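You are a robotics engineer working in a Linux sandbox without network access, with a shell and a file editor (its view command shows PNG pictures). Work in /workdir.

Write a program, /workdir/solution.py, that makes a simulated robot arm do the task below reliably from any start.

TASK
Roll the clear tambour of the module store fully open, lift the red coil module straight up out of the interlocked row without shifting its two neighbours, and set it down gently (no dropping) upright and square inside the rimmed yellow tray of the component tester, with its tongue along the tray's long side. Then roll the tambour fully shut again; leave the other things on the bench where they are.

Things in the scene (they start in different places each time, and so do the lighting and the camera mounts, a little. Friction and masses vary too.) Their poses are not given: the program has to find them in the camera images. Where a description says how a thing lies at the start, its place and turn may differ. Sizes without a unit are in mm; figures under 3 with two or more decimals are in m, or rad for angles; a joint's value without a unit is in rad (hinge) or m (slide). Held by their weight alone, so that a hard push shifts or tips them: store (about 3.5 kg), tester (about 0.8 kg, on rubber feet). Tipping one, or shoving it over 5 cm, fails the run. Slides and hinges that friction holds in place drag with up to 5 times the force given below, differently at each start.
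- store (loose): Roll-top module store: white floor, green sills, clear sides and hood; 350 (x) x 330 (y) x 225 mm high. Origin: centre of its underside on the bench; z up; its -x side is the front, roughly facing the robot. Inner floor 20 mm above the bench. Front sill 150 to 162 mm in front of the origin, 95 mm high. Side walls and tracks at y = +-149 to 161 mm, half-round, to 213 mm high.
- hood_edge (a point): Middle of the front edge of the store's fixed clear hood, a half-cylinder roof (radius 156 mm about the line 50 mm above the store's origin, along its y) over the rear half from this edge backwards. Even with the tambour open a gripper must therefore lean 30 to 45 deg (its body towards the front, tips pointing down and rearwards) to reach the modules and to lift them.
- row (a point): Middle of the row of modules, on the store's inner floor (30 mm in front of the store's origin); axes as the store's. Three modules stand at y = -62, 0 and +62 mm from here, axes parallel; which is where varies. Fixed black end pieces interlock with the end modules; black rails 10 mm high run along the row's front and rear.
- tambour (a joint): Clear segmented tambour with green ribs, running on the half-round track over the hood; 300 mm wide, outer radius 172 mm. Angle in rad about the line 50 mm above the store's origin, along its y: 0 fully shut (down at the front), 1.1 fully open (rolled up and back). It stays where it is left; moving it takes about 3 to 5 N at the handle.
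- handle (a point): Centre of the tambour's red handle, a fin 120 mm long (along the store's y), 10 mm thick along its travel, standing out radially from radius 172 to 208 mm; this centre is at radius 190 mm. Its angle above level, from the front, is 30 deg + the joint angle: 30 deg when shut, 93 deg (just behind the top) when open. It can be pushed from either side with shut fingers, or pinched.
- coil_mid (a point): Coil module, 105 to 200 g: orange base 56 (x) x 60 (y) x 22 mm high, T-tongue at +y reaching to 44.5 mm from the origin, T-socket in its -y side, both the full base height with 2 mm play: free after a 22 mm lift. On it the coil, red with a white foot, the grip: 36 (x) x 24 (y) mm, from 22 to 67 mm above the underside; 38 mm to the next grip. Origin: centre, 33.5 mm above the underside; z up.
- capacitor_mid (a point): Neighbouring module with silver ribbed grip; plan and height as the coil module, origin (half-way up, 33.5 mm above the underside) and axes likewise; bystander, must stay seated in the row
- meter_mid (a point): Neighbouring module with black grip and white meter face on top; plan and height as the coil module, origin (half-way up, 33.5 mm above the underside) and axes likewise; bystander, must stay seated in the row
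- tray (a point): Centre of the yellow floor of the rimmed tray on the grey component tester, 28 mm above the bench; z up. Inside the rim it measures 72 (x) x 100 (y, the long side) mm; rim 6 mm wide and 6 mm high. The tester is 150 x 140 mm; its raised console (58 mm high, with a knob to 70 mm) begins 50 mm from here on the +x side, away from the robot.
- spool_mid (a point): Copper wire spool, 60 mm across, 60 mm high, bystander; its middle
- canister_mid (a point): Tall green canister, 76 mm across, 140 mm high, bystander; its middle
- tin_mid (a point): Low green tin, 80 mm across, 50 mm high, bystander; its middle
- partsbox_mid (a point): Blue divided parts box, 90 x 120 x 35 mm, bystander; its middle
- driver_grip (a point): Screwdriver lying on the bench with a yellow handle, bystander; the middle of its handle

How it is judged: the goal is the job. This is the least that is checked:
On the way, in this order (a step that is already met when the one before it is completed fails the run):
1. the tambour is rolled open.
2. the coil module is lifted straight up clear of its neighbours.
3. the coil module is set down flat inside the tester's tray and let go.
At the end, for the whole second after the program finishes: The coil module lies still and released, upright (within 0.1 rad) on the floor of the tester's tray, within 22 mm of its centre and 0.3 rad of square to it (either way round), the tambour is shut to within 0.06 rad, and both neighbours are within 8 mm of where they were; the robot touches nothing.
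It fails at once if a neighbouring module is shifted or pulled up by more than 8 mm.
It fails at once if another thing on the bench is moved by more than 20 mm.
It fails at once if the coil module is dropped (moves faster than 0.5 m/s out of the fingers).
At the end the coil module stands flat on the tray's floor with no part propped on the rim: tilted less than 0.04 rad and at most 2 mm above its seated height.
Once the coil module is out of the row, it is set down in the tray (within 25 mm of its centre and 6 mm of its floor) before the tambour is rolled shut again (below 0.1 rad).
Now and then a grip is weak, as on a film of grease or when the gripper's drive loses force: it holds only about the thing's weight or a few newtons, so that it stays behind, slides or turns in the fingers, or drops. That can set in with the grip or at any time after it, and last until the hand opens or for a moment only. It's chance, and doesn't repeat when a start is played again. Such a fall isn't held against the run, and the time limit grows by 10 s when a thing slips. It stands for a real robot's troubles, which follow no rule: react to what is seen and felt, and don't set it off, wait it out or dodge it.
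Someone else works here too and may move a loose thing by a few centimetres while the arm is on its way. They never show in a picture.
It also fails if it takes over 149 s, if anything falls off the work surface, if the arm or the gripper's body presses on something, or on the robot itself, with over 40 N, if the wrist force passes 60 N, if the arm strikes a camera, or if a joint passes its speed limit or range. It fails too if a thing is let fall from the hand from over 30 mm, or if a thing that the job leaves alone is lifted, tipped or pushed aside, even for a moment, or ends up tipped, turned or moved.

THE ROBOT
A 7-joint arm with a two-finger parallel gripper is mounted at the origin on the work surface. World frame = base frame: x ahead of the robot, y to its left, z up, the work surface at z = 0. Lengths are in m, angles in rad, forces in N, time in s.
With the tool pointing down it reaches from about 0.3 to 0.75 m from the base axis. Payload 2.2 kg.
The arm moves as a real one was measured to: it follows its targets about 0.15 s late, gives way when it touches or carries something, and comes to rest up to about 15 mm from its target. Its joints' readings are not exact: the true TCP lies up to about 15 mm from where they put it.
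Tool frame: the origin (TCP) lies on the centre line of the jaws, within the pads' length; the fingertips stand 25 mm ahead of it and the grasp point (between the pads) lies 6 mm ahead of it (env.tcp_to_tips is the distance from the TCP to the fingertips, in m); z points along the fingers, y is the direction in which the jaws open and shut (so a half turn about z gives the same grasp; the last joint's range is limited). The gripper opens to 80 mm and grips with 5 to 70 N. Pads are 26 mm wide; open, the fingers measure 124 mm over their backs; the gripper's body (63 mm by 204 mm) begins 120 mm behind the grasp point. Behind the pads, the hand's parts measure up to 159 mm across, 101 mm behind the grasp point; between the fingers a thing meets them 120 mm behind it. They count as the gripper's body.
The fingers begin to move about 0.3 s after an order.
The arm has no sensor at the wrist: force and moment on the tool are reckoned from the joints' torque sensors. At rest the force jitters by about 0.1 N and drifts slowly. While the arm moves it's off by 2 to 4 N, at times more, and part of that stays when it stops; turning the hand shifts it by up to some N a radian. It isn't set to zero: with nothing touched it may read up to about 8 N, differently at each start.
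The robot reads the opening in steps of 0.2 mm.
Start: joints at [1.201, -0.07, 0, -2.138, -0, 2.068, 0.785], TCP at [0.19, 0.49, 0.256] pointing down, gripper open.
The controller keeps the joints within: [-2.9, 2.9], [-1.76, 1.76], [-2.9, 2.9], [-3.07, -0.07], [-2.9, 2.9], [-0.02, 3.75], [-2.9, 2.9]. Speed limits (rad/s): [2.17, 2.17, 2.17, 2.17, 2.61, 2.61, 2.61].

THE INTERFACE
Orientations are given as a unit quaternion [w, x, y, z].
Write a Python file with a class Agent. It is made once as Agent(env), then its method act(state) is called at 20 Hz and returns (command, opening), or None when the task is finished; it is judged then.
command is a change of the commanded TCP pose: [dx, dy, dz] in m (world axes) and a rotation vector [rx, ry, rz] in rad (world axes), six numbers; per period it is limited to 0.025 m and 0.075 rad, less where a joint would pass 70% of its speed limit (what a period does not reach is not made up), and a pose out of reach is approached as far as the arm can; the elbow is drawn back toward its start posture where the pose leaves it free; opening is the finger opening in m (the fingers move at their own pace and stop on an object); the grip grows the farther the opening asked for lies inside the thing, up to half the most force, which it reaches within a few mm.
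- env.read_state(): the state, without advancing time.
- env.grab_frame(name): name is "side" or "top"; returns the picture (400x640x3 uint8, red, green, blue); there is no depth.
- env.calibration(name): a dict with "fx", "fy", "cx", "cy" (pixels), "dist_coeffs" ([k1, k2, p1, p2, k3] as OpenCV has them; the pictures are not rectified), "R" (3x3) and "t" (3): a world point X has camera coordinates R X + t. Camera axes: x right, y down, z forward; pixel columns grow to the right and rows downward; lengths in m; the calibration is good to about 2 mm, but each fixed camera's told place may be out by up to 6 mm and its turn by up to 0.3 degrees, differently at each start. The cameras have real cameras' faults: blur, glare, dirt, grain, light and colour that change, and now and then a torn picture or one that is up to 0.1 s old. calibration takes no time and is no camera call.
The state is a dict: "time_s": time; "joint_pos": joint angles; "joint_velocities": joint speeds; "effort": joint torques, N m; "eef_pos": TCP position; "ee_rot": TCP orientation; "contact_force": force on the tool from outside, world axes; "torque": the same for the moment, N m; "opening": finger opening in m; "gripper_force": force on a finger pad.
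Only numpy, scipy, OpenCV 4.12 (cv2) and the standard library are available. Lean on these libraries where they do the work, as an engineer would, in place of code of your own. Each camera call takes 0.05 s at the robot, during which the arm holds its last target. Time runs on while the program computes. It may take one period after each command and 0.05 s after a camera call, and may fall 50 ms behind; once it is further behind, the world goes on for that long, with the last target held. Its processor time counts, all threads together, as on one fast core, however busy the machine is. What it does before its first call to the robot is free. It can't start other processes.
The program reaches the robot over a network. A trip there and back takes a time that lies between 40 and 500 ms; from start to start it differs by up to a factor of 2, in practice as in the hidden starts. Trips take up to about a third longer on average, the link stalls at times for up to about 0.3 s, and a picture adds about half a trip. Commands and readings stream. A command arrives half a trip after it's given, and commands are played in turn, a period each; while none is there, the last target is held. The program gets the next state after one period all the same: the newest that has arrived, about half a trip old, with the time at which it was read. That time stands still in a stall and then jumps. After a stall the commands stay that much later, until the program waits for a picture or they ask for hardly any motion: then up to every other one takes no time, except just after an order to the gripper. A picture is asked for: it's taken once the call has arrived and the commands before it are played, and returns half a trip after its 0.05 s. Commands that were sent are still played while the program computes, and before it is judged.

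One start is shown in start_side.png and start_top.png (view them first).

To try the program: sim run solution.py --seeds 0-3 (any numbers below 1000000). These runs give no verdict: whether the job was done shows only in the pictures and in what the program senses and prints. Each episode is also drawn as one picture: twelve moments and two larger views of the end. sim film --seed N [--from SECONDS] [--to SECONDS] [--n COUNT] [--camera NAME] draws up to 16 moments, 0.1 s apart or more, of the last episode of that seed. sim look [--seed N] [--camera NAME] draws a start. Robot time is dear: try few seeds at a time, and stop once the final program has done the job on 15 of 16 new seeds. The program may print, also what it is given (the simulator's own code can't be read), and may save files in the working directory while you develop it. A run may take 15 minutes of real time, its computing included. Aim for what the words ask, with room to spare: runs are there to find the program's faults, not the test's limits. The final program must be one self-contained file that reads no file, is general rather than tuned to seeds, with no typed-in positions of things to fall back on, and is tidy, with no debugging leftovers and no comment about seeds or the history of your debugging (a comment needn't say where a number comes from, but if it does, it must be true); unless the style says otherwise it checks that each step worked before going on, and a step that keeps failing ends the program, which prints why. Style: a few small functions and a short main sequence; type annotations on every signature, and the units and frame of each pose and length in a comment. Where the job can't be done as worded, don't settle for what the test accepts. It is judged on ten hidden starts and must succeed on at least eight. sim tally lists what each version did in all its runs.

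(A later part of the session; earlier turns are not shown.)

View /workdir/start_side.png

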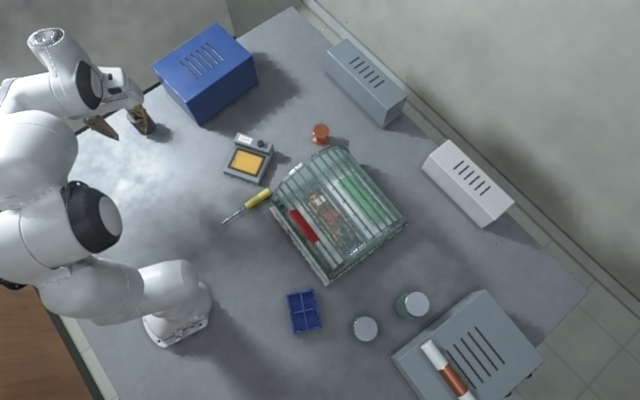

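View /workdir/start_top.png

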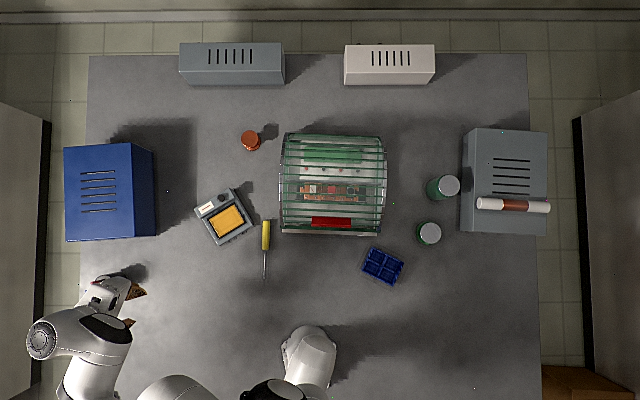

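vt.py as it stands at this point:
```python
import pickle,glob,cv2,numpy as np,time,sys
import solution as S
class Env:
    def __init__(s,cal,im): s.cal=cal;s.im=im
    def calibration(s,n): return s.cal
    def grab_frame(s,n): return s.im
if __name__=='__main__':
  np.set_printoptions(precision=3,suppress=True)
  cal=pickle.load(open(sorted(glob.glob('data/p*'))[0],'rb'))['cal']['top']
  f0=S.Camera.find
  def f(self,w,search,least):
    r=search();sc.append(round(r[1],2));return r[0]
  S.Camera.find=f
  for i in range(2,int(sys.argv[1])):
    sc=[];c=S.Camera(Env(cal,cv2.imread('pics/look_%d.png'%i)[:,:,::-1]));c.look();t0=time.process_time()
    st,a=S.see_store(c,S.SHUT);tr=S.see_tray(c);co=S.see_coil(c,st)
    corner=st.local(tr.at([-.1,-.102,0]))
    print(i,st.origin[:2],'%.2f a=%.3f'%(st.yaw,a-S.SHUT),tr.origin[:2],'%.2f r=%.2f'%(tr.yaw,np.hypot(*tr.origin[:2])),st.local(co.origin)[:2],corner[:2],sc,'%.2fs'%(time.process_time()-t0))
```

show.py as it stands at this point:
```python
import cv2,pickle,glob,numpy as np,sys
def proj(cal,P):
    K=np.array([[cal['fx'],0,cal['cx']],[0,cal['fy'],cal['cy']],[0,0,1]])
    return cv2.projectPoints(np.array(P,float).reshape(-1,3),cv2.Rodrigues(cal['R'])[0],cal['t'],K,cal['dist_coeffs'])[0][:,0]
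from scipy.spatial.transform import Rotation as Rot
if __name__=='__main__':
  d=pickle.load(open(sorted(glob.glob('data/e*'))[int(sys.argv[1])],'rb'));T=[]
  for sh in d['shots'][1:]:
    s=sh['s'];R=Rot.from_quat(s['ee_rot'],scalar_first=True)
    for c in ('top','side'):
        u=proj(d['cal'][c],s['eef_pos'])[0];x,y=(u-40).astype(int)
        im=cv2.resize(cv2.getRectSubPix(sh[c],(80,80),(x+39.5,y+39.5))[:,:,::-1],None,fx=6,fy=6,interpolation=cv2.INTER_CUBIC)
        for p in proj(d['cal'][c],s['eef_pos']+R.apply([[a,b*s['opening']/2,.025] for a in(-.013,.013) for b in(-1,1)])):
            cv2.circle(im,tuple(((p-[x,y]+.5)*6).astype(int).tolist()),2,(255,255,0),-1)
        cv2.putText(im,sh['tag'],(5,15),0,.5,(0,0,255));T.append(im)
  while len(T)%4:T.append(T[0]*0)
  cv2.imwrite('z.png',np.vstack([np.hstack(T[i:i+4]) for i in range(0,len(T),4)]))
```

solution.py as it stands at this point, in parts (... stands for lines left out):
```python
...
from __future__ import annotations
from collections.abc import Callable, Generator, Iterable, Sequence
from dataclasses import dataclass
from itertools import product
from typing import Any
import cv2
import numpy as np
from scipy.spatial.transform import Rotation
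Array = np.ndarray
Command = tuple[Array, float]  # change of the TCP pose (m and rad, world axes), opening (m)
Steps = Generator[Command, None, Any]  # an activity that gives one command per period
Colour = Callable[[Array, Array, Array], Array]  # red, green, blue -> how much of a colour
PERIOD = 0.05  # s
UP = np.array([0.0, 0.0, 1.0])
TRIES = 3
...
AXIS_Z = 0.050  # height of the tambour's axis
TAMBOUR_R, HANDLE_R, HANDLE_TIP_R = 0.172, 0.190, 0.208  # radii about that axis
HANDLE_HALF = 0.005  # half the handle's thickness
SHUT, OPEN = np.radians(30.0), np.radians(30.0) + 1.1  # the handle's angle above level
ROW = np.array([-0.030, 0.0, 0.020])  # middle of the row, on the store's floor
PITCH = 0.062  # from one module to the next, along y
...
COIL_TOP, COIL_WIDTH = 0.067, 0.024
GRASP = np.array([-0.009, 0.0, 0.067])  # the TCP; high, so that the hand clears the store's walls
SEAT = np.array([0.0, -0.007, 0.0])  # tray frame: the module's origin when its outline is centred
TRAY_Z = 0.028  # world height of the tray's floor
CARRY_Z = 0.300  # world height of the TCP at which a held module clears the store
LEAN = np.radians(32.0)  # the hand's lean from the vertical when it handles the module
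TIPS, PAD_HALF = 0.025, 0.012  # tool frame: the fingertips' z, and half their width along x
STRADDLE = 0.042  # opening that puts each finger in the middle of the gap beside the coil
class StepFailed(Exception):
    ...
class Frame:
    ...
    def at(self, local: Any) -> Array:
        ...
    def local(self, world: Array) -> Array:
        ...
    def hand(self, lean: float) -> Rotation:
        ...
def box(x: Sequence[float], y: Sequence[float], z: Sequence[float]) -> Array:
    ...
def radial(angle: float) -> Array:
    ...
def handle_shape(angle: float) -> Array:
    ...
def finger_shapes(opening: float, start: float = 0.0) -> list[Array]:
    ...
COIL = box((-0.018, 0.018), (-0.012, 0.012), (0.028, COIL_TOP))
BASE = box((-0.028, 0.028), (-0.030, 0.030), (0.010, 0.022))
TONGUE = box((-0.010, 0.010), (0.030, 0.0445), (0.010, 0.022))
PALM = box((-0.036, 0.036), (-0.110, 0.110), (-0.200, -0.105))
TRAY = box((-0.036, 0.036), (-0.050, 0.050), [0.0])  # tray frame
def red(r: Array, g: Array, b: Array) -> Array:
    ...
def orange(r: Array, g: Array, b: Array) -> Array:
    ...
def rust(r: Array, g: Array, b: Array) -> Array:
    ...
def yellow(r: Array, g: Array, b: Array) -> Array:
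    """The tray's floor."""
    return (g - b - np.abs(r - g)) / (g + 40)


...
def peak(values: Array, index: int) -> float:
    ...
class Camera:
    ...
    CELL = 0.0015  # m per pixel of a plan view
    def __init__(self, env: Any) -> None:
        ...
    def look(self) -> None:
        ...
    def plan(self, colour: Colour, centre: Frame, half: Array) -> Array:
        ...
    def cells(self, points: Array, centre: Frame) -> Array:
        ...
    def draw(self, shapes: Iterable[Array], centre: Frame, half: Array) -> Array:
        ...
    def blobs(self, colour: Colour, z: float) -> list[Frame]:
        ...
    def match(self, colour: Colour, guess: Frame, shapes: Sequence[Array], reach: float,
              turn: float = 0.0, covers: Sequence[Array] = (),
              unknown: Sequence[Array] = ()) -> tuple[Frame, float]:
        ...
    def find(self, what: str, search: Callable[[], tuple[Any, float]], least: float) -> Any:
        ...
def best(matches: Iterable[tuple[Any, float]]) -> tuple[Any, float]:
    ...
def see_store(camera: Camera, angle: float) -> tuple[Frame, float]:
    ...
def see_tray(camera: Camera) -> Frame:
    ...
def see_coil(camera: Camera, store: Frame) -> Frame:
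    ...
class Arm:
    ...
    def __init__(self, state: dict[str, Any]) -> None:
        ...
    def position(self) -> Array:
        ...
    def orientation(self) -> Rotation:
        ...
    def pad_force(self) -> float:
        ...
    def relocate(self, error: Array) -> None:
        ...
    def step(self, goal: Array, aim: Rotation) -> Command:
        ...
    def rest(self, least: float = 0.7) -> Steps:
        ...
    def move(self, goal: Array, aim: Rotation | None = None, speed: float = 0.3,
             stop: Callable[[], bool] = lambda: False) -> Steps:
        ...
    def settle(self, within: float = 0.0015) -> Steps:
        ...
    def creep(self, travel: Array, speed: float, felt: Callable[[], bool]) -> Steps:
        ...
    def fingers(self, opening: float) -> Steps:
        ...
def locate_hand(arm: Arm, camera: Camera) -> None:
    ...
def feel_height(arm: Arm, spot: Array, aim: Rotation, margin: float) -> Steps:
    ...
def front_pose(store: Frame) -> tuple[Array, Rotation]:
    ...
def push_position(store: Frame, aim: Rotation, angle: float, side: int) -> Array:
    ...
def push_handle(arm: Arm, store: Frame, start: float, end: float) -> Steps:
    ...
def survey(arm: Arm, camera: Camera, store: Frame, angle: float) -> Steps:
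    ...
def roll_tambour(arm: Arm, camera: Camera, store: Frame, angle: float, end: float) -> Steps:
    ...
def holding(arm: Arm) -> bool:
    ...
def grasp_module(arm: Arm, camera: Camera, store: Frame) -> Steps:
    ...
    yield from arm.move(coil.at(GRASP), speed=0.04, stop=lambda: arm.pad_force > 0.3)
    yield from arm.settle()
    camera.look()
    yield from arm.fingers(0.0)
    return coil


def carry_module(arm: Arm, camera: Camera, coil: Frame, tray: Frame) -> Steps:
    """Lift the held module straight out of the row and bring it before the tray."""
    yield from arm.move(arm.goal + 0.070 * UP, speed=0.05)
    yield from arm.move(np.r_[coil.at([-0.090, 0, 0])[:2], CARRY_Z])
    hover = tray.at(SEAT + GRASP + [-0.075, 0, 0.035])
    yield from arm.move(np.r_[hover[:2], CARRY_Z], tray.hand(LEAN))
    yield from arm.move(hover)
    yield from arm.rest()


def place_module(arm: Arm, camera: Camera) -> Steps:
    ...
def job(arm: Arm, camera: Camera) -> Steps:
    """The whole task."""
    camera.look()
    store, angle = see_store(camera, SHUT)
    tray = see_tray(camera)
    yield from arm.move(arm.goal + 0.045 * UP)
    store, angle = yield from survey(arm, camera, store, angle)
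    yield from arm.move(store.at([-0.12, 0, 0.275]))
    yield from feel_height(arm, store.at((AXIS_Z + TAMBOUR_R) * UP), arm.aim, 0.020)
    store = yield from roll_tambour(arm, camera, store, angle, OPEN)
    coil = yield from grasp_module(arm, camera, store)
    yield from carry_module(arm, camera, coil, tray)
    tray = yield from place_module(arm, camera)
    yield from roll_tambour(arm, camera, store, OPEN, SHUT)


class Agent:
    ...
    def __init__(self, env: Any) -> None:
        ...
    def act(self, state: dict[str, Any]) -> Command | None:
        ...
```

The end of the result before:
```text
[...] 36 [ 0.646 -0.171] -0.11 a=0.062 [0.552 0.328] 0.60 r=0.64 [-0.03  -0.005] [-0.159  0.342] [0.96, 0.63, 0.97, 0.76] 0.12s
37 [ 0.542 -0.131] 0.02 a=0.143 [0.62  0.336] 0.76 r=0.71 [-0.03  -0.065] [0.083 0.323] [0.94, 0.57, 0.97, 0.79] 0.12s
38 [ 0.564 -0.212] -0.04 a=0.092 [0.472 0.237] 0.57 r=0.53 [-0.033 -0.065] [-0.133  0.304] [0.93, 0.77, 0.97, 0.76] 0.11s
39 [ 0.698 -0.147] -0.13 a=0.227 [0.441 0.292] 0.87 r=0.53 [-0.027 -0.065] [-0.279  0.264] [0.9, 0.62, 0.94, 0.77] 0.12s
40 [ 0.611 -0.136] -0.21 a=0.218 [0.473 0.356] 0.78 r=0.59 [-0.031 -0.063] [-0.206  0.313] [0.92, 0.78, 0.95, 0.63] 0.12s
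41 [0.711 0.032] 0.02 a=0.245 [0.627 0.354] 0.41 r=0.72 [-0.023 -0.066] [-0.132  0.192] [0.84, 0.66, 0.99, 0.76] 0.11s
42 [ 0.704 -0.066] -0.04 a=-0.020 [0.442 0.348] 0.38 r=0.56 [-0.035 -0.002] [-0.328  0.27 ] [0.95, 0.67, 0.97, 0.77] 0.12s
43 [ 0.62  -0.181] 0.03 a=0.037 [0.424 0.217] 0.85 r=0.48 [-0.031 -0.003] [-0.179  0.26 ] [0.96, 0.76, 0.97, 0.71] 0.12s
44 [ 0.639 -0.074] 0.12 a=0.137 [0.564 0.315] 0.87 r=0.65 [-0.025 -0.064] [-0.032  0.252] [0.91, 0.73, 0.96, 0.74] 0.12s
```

```bash
cd /workdir; python3 -c "
import cv2,numpy as np
T=[cv2.resize(cv2.imread('pics/look_%d.png'%i)[90:290,150:450],None,fx=3,fy=3,interpolation=cv2.INTER_CUBIC) for i in (26,13,16,43)]
cv2.imwrite('z.png',np.vstack([np.hstack(T[:2]),np.hstack(T[2:])]))
print(cv2.imread('pics/look_26.png')[150:220:6,190:250:6].reshape(12,-1))"
```

View /workdir/z.png

```text
[[169 152 139 171 155 141 174 157 144 169 152 139 167 151 138 163 146 134
  160 144 130 152 137 124 150 135 123 138 121 104]
 [173 156 144 178 160 146 174 157 144 173 156 141 167 151 138 158 143 130
  157 141 129 152 137 123 147 132 121 103 133 219]
 [180 163 150 171 154 140 178 161 146 171 154 140 167 151 137 160 144 132
  157 140 128 151 135 124 150 135 123 123 145 220]
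 [173 156 141 179 161 147 173 156 143 172 155 141 167 150 138 169 152 139
  151 135 122 147 132 120 144 129 117 143 127 116]
 [173 156 141 168 152 138 169 152 139 171 155 140 166 150 135 160 143 129
  158 143 130 150 134 121 152 137 123 146 130 118]
 [172 157 143 172 156 141 167 150 137 173 156 141 165 147 134 157 140 128
  154 138 124 155 139 127 146 132 120 144 128 116]
 [163 149 134 163 147 134 165 147 134 162 146 132 163 147 134 157 141 129
  156 140 127 150 134 122 152 137 123 150 134 122]
 [129 115  98 129 117 104 158 143 130 160 144 130 155 139 126 157 140 128
  155 139 127 146 132 120 143 127 115 150 134 122]
 [167 152 132 130 113  95  15   8   3 122 111 100 146 132 118 157 143 129
  157 141 129 152 138 126 154 138 126 146 132 120]
 [104  99  82  28  25  19  71  66  53  17  11   5 141 128 115 152 137 123
  146 132 118 146 130 118 145 129 117 147 132 120]
 [ 49  45  37  21  49  60  96 128 150 165 154 134  36  28  20 141 127 115
  141 127 115 144 128 116 143 129 117 144 129 117]
 [ 10  33  43 107 162 189 104 162 191  83 117 139 161 150 129  14   7   2
  133 120 106 146 132 120 143 127 115 140 126 115]]
```

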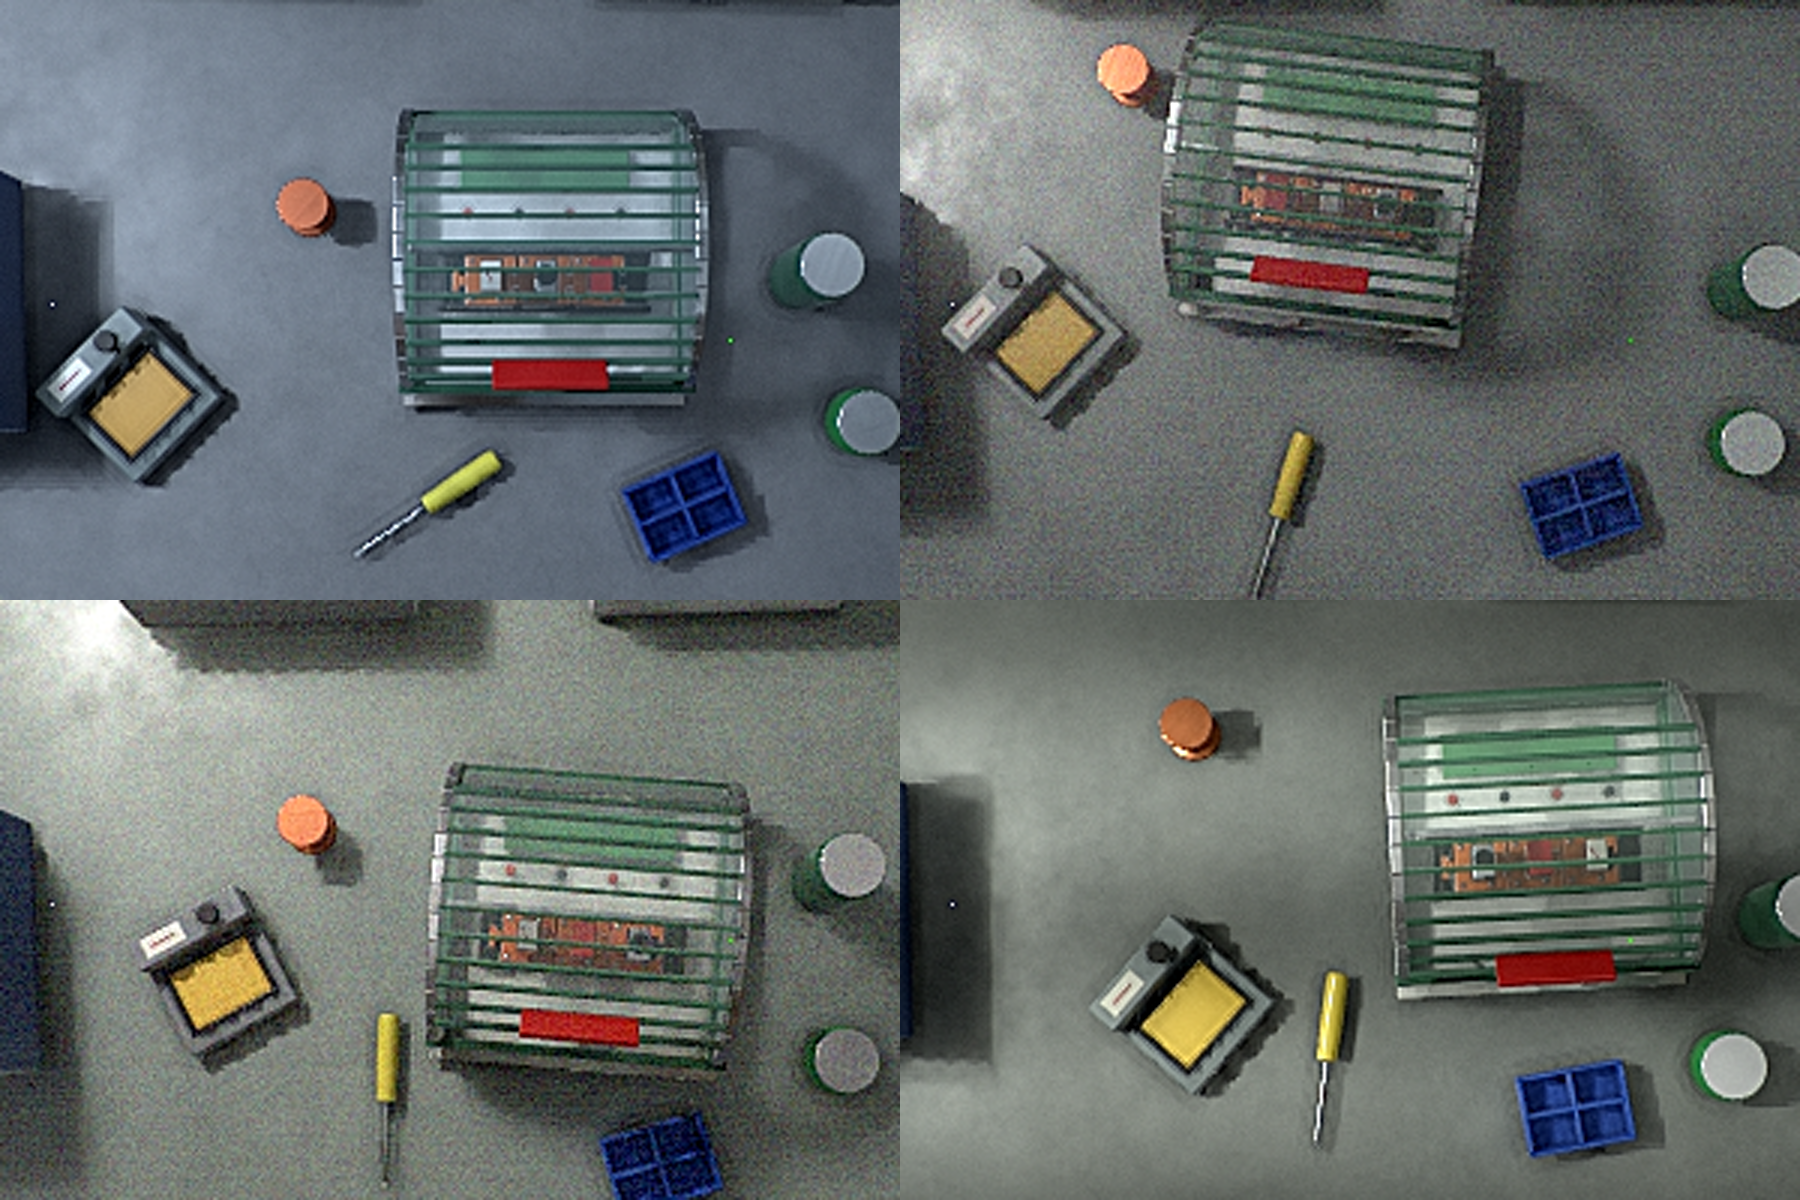

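```bash
cd /workdir; python3 - <<'E'
s=open('solution.py').read()
s=s.replace("return (g - b - np.abs(r - g)) / (g + 40)","return np.minimum((np.minimum(r, g) - b) / (g + 40), 0.25)")
a=s.index("def carry_module");b=s.index("def job")
s=s[:a]+'''def hover_at_tray(arm: Arm, camera: Camera) -> Steps:
    """Hold the module just before the tray and locate it there; gives the tray (world)."""
    lookout, facing = arm.goal, arm.aim
    for _ in range(TRIES):
        camera.look()
        tray = see_tray(camera)
        short = np.clip(np.hypot(*tray.origin[:2]) - 0.455, 0.02, 0.07)
        hover = tray.at(SEAT + GRASP + [-short, 0, 0.030])
        yield from arm.move(np.r_[hover[:2], CARRY_Z], tray.hand(LEAN))
        yield from arm.move(hover)
        yield from arm.rest()
        camera.look()
        held = Frame(Frame(arm.position, tray.yaw).at(-GRASP), tray.yaw)
        hand = [held.local(arm.position + arm.orientation.apply(shape))
                for shape in [PALM, *finger_shapes(COIL_WIDTH, 0.02)]]
        seen = camera.find("the held module", lambda: camera.match(
            red, held, [COIL], 0.025, covers=hand), 0.6)
        arm.relocate(seen.origin - held.origin)
        hidden = [tray.local(seen.at(shape)) for shape in [COIL, BASE, TONGUE, *hand]]
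        again, score = camera.match(yellow, tray, [TRAY], 0.015, unknown=hidden)
        print("again", score, again.origin - tray.origin)
        if score > 0.7 and np.linalg.norm(again.origin - tray.origin) < 0.004:
            return tray
        yield from arm.move(np.r_[arm.goal[:2], CARRY_Z])
        yield from arm.move(lookout, facing)
    raise StepFailed("the tray is not where it was seen")


def carry_module(arm: Arm, camera: Camera, coil: Frame) -> Steps:
    """Lift the held module straight out of the row and out of the store."""
    yield from arm.move(arm.goal + 0.070 * UP, speed=0.05)
    yield from arm.move(np.r_[coil.at([-0.090, 0, 0])[:2], CARRY_Z])


def place_module(arm: Arm, camera: Camera) -> Steps:
    """Line the held module up with the tray, lower it until it is felt to stand, and let go."""
    tray = yield from hover_at_tray(arm, camera)
    yield from arm.move(tray.at(SEAT + GRASP + 0.020 * UP), speed=0.15)
    yield from arm.settle()
    camera.look()
    unloaded = arm.state["contact_force"][2]
    t = yield from arm.creep(-0.045 * UP, 0.010, lambda: arm.state["contact_force"][2] > unloaded + 4)
    print("down", tray.local(t) - SEAT - GRASP)
    yield from arm.move(arm.goal + 0.005 * UP)
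    yield from arm.fingers(0.06)
    yield from arm.move(arm.goal + 0.05 * UP, speed=0.12)
    yield from arm.move(np.r_[tray.at([-0.10, 0, 0])[:2], CARRY_Z])
    return tray


'''+s[b:]
s=s.replace("carry_module(arm, camera, coil, tray)","carry_module(arm, camera, coil)")
open('solution.py','w').write(s)
E
python3 vt.py 45 | awk '{print $1,$(NF-2)}' | tr '\n' ' '; cat solution.py dbg_tail.py > dbg.py; sim run dbg.py --seeds 0-1
```

```text
2 0.95, 3 0.96, 4 0.98, 5 0.97, 6 0.92, 7 0.94, 8 0.91, 9 0.97, 10 0.93, 11 0.97, 12 0.93, 13 0.98, 14 0.96, 15 0.97, 16 0.97, 17 0.94, 18 0.97, 19 0.96, 20 0.95, 21 0.91, 22 0.93, 23 0.95, 24 0.93, 25 0.98, 26 0.99, 27 0.95, 28 0.97, 29 0.92, 30 0.96, 31 0.91, 32 0.96, 33 0.89, 34 0.91, 35 0.95, 36 0.93, 37 0.92, 38 0.97, 39 0.98, 40 0.97, 41 0.94, 42 0.94, 43 0.9, 44 0.94, seed 0: ran (109.23 s, 0.16 s of it while the program computed)
  peaks (forces smoothed over 0.04 s; joint_speed as a share of its limit): {'wrist_N': 15.87, 'joint_speed': 0.7}
  printed:
        0.0 the tambour's handle   0.93 [ 547.3 -102.8  145. ] -0.216
        0.0 the row of modules     0.72 [ 664.7 -127.2   20. ] -0.216
        0.0 the tester's tray      0.98 [522.3 323.2  28. ] 0.549
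        8.0 the fingers            0.89 [482.2 -83.7 233.1] 0.0
            bias [1.1 2.9 0. ]
        8.0 the tambour's handle   0.95 [ 545.  -101.9  163.3] -0.215
        8.0 the row of modules     0.70 [ 665.1 -127.3   20. ] -0.215
            bias [ 1.1  2.9 -7.5]
       15.4 the fingers            0.90 [480.2 -85.8 231. ] 0.0
            bias [ 1.5  2.3 -7.5]
       15.4 the tambour's handle   0.95 [ 545.  -102.   163.3] -0.215
       15.4 the row of modules     0.71 [ 665.  -127.4   20. ] -0.215
       32.7 the fingers            0.90 [484.5 -87.  232.2] 0.0
            bias [ 1.7  2.2 -7.5]
       32.7 the tambour's handle   0.91 [ 707.4 -137.5  239.7] -0.215
       32.7 the row of modules     0.87 [ 666.9 -127.8   20. ] -0.215
    tambour at 1.108 rad
       32.7 the coil module        0.96 [683.7 -68.8  20. ] -0.215
            bias [ 1.7  2.2 -6.1]
       41.9 the fingers            0.64 [606.4 -55.2 129.5] 0.0
            bias [-5.6  1.6 -6.1]
       41.9 the coil module        0.97 [684.8 -68.7  20. ] -0.215
       56.6 the tester's tray      0.97 [522.3 323.2  28. ] 0.55
       61.2 the held module        0.74 [466.1 277.3  75.4] 0.55
            bias [-6.1 -2.1 -6.1]
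    again 0.98091059923172 [0.00060859 0.00041495 0.        ]
    down [-0.00017251 -0.00079883 -0.00154994]
       87.7 the fingers            0.90 [496.3 -80.1 238.2] 0.0
            bias [ 2.3  3.2 -6.1]
       87.7 the tambour's handle   0.91 [ 706.1 -137.3  239.7] -0.209
       87.7 the row of modules     0.69 [ 664.5 -130.9   20. ] -0.209
      107.1 the fingers            0.61 [ 471.2 -102.   238.1] 0.0
            bias [-16.5  -7.3  -6.1]
      107.1 the tambour's handle   0.95 [ 535.1 -100.7  145. ] -0.211
      107.1 the row of modules     0.63 [ 665.3 -130.5   20. ] -0.211
    tambour at 0.007 rad
    data/r213821231.pkl
seed 1: ran (112.46 s, 0.16 s of it while the program computed)
  peaks (forces smoothed over 0.04 s; joint_speed as a share of its limit): {'wrist_N': 12.97, 'joint_speed': 0.7}
  printed:
        0.0 the tambour's handle   0.92 [502.5   8.7 145. ] 0.097
        0.0 the row of modules     0.80 [618.8  21.3  20. ] 0.097
        0.0 the tester's tray      0.95 [556.4 397.2  28. ] 0.605
        5.1 the fingers            0.98 [424.   17.  230.6] 0.0
            bias [-6.1 10.3  0. ]
        5.1 the tambour's handle   0.94 [500.3   7.8 167.4] 0.097
        5.1 the row of modules     0.79 [619.2  21.3  20. ] 0.097
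            bias [-6.1 10.3 -6.6]
       18.0 the fingers            0.98 [432.3   4.8 235.4] 0.0
            bias [-5.5 10.5 -6.6]
       18.0 the tambour's handle   0.94 [500.3   7.8 167. ] 0.098
       18.0 the row of modules     0.79 [619.2  21.3  20. ] 0.098
       33.6 the fingers            0.97 [431.9   3.2 234.1] 0.0
            bias [-5.7 10.6 -6.6]
       33.6 the tambour's handle   0.84 [658.8  24.  239.7] 0.103
       33.6 the row of modules     0.92 [618.7  21.7  20. ] 0.103
    tambour at 1.102 rad
       33.6 the coil module        0.97 [627.6 -41.1  20. ] 0.103
            bias [-5.7 10.6 -6. ]
       45.0 the fingers            0.92 [550.  -49.2 131.5] 0.0
            bias [-10.6  13.   -6. ]
       45.0 the coil module        0.96 [629.6 -41.4  20. ] 0.103
       67.3 the tester's tray      0.96 [556.4 397.2  28. ] 0.603
       74.1 the held module        0.83 [501.2 339.6  63. ] 0.603
            bias [-13.4   4.4  -6. ]
    again 0.9502719044685364 [0.00091077 0.0005916  0.        ]
    down [-0.00350385 -0.00135271  0.00042804]
       91.1 the fingers            0.97 [440.6  13.7 231.3] 0.0
            bias [-6.  10.7 -6. ]
       91.1 the tambour's handle   0.83 [658.3  24.2 239.7] 0.105
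       91.1 the row of modules     0.65 [618.  25.  20.] 0.105
      110.4 the fingers            0.81 [440.1   6.9 238. ] 0.0
            bias [-6.3 10.1 -6. ]
      110.4 the tambour's handle   0.86 [484.4   7.  145. ] 0.093
      110.4 the row of modules     0.59 [617.3  23.9  20. ] 0.093
    tambour at 0.007 rad
    data/r213822328.pkl
seed 0 drawn, picture: /workdir/pics/film_6_0.png
seed 1 drawn, picture: /workdir/pics/film_6_1.png
2 run
```

View /workdir/pics/film_6_0.png

```bash
cd /workdir; cat > sh2.py <<'E'
import pickle,sys,cv2,numpy as np
from show import proj
import solution as S
def tiles(f,only=None):
    d=pickle.load(open(f,'rb'));T=[]
    for i,sh in enumerate(d['shots']):
        if only and sh['tag'] not in only: continue
        ms=[m for m in d['matches'] if m['shot']==i and m['score']>.4]
        u=proj(d['cal'],sh['s']['eef_pos']+[.03,0,0])[0];x,y=(u-40).astype(int)
        im=cv2.resize(cv2.getRectSubPix(sh['pic'].astype('f4').clip(0,255).astype('u1'),(80,80),(x+39.5,y+39.5))[:,:,::-1],None,fx=6,fy=6,interpolation=cv2.INTER_CUBIC)
        for m in ms:
            for s in m['shapes']:
                p=(proj(d['cal'],S.Frame(*m['res']).at(s))-[x,y]+.5)*6
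                cv2.polylines(im,[cv2.convexHull(p.astype('i4'))],True,(255,255,0),1)
        cv2.putText(im,'%s %.1f'%(sh['tag'],sh['s']['time_s']),(5,15),0,.5,(0,0,255));T.append(im)
    return T
if __name__=='__main__':
    only=[a for a in sys.argv[1:] if '/' not in a]
    T=sum((tiles(f,only)[0 if only else 1:] for f in sys.argv[1:] if '/' in f),[])
    while len(T)%4:T.append(T[0]*0)
    cv2.imwrite('z.png',np.vstack([np.hstack(T[i:i+4]) for i in range(0,len(T),4)]))
E
python3 plot.py data/r213821231.pkl 20 80; cp z.png z2.png; python3 sh2.py data/r213821231.pkl; sim tally
```

View /workdir/z.png

View /workdir/z2.png

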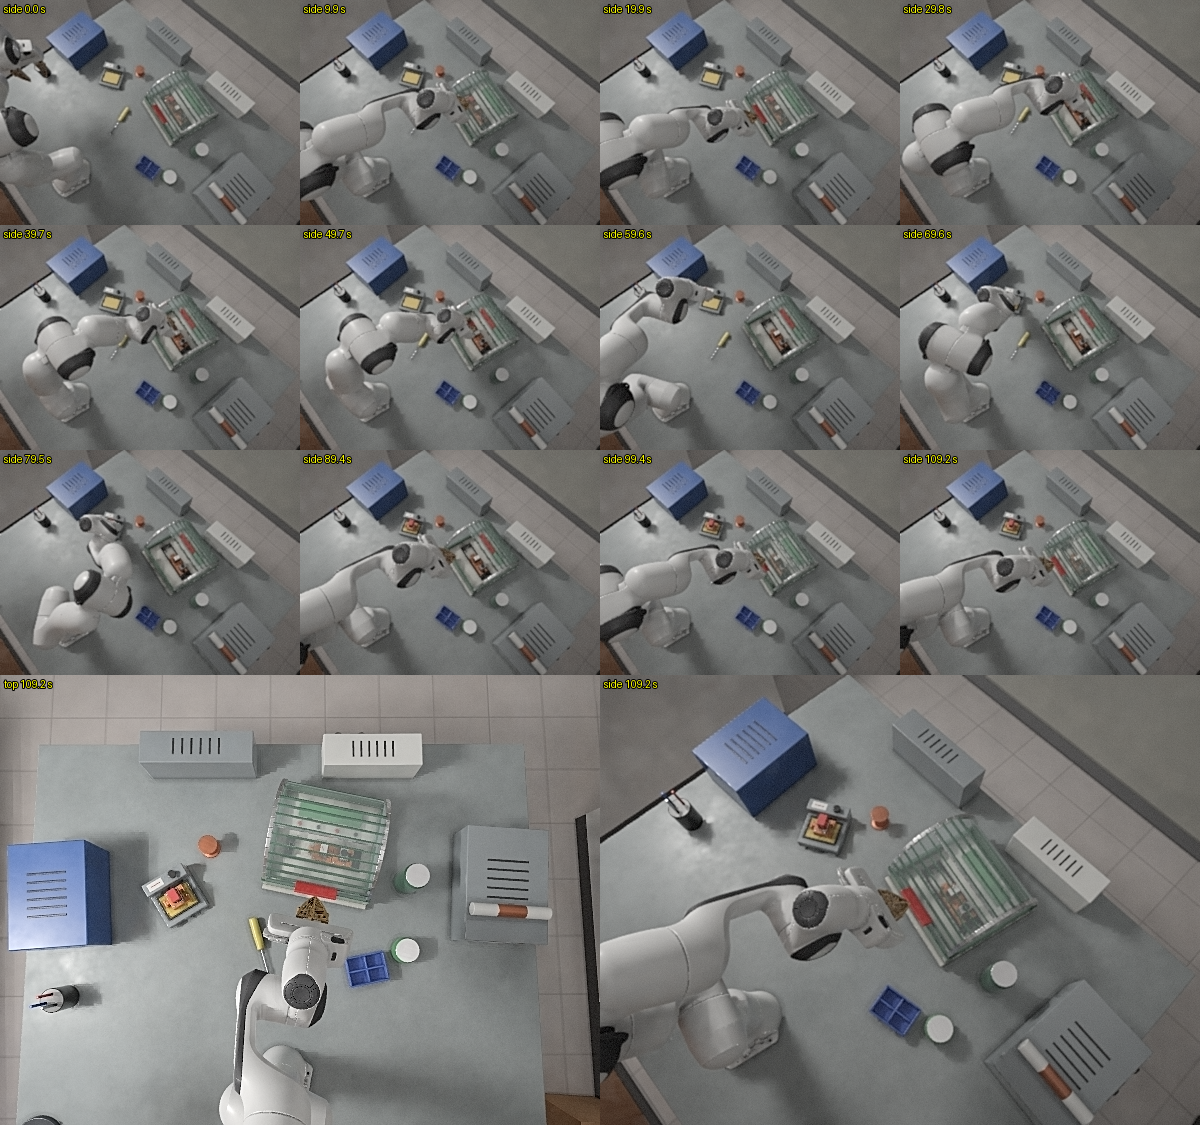

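```text
version 1, probe.py: 2 runs, on seeds 0-1; peak wrist force 0 N, highest fall 0 mm, largest shift of a thing to be left alone 0 mm
version 2, ex1.py: 2 runs, on seeds 0-1; peak wrist force 15 N, highest fall 0 mm, largest shift of a thing to be left alone 216 mm
version 3, dbg.py: 2 runs, on seeds 0-1; peak wrist force 16 N, highest fall 0 mm, largest shift of a thing to be left alone 1 mm
The program as it stands hasn't run.
```

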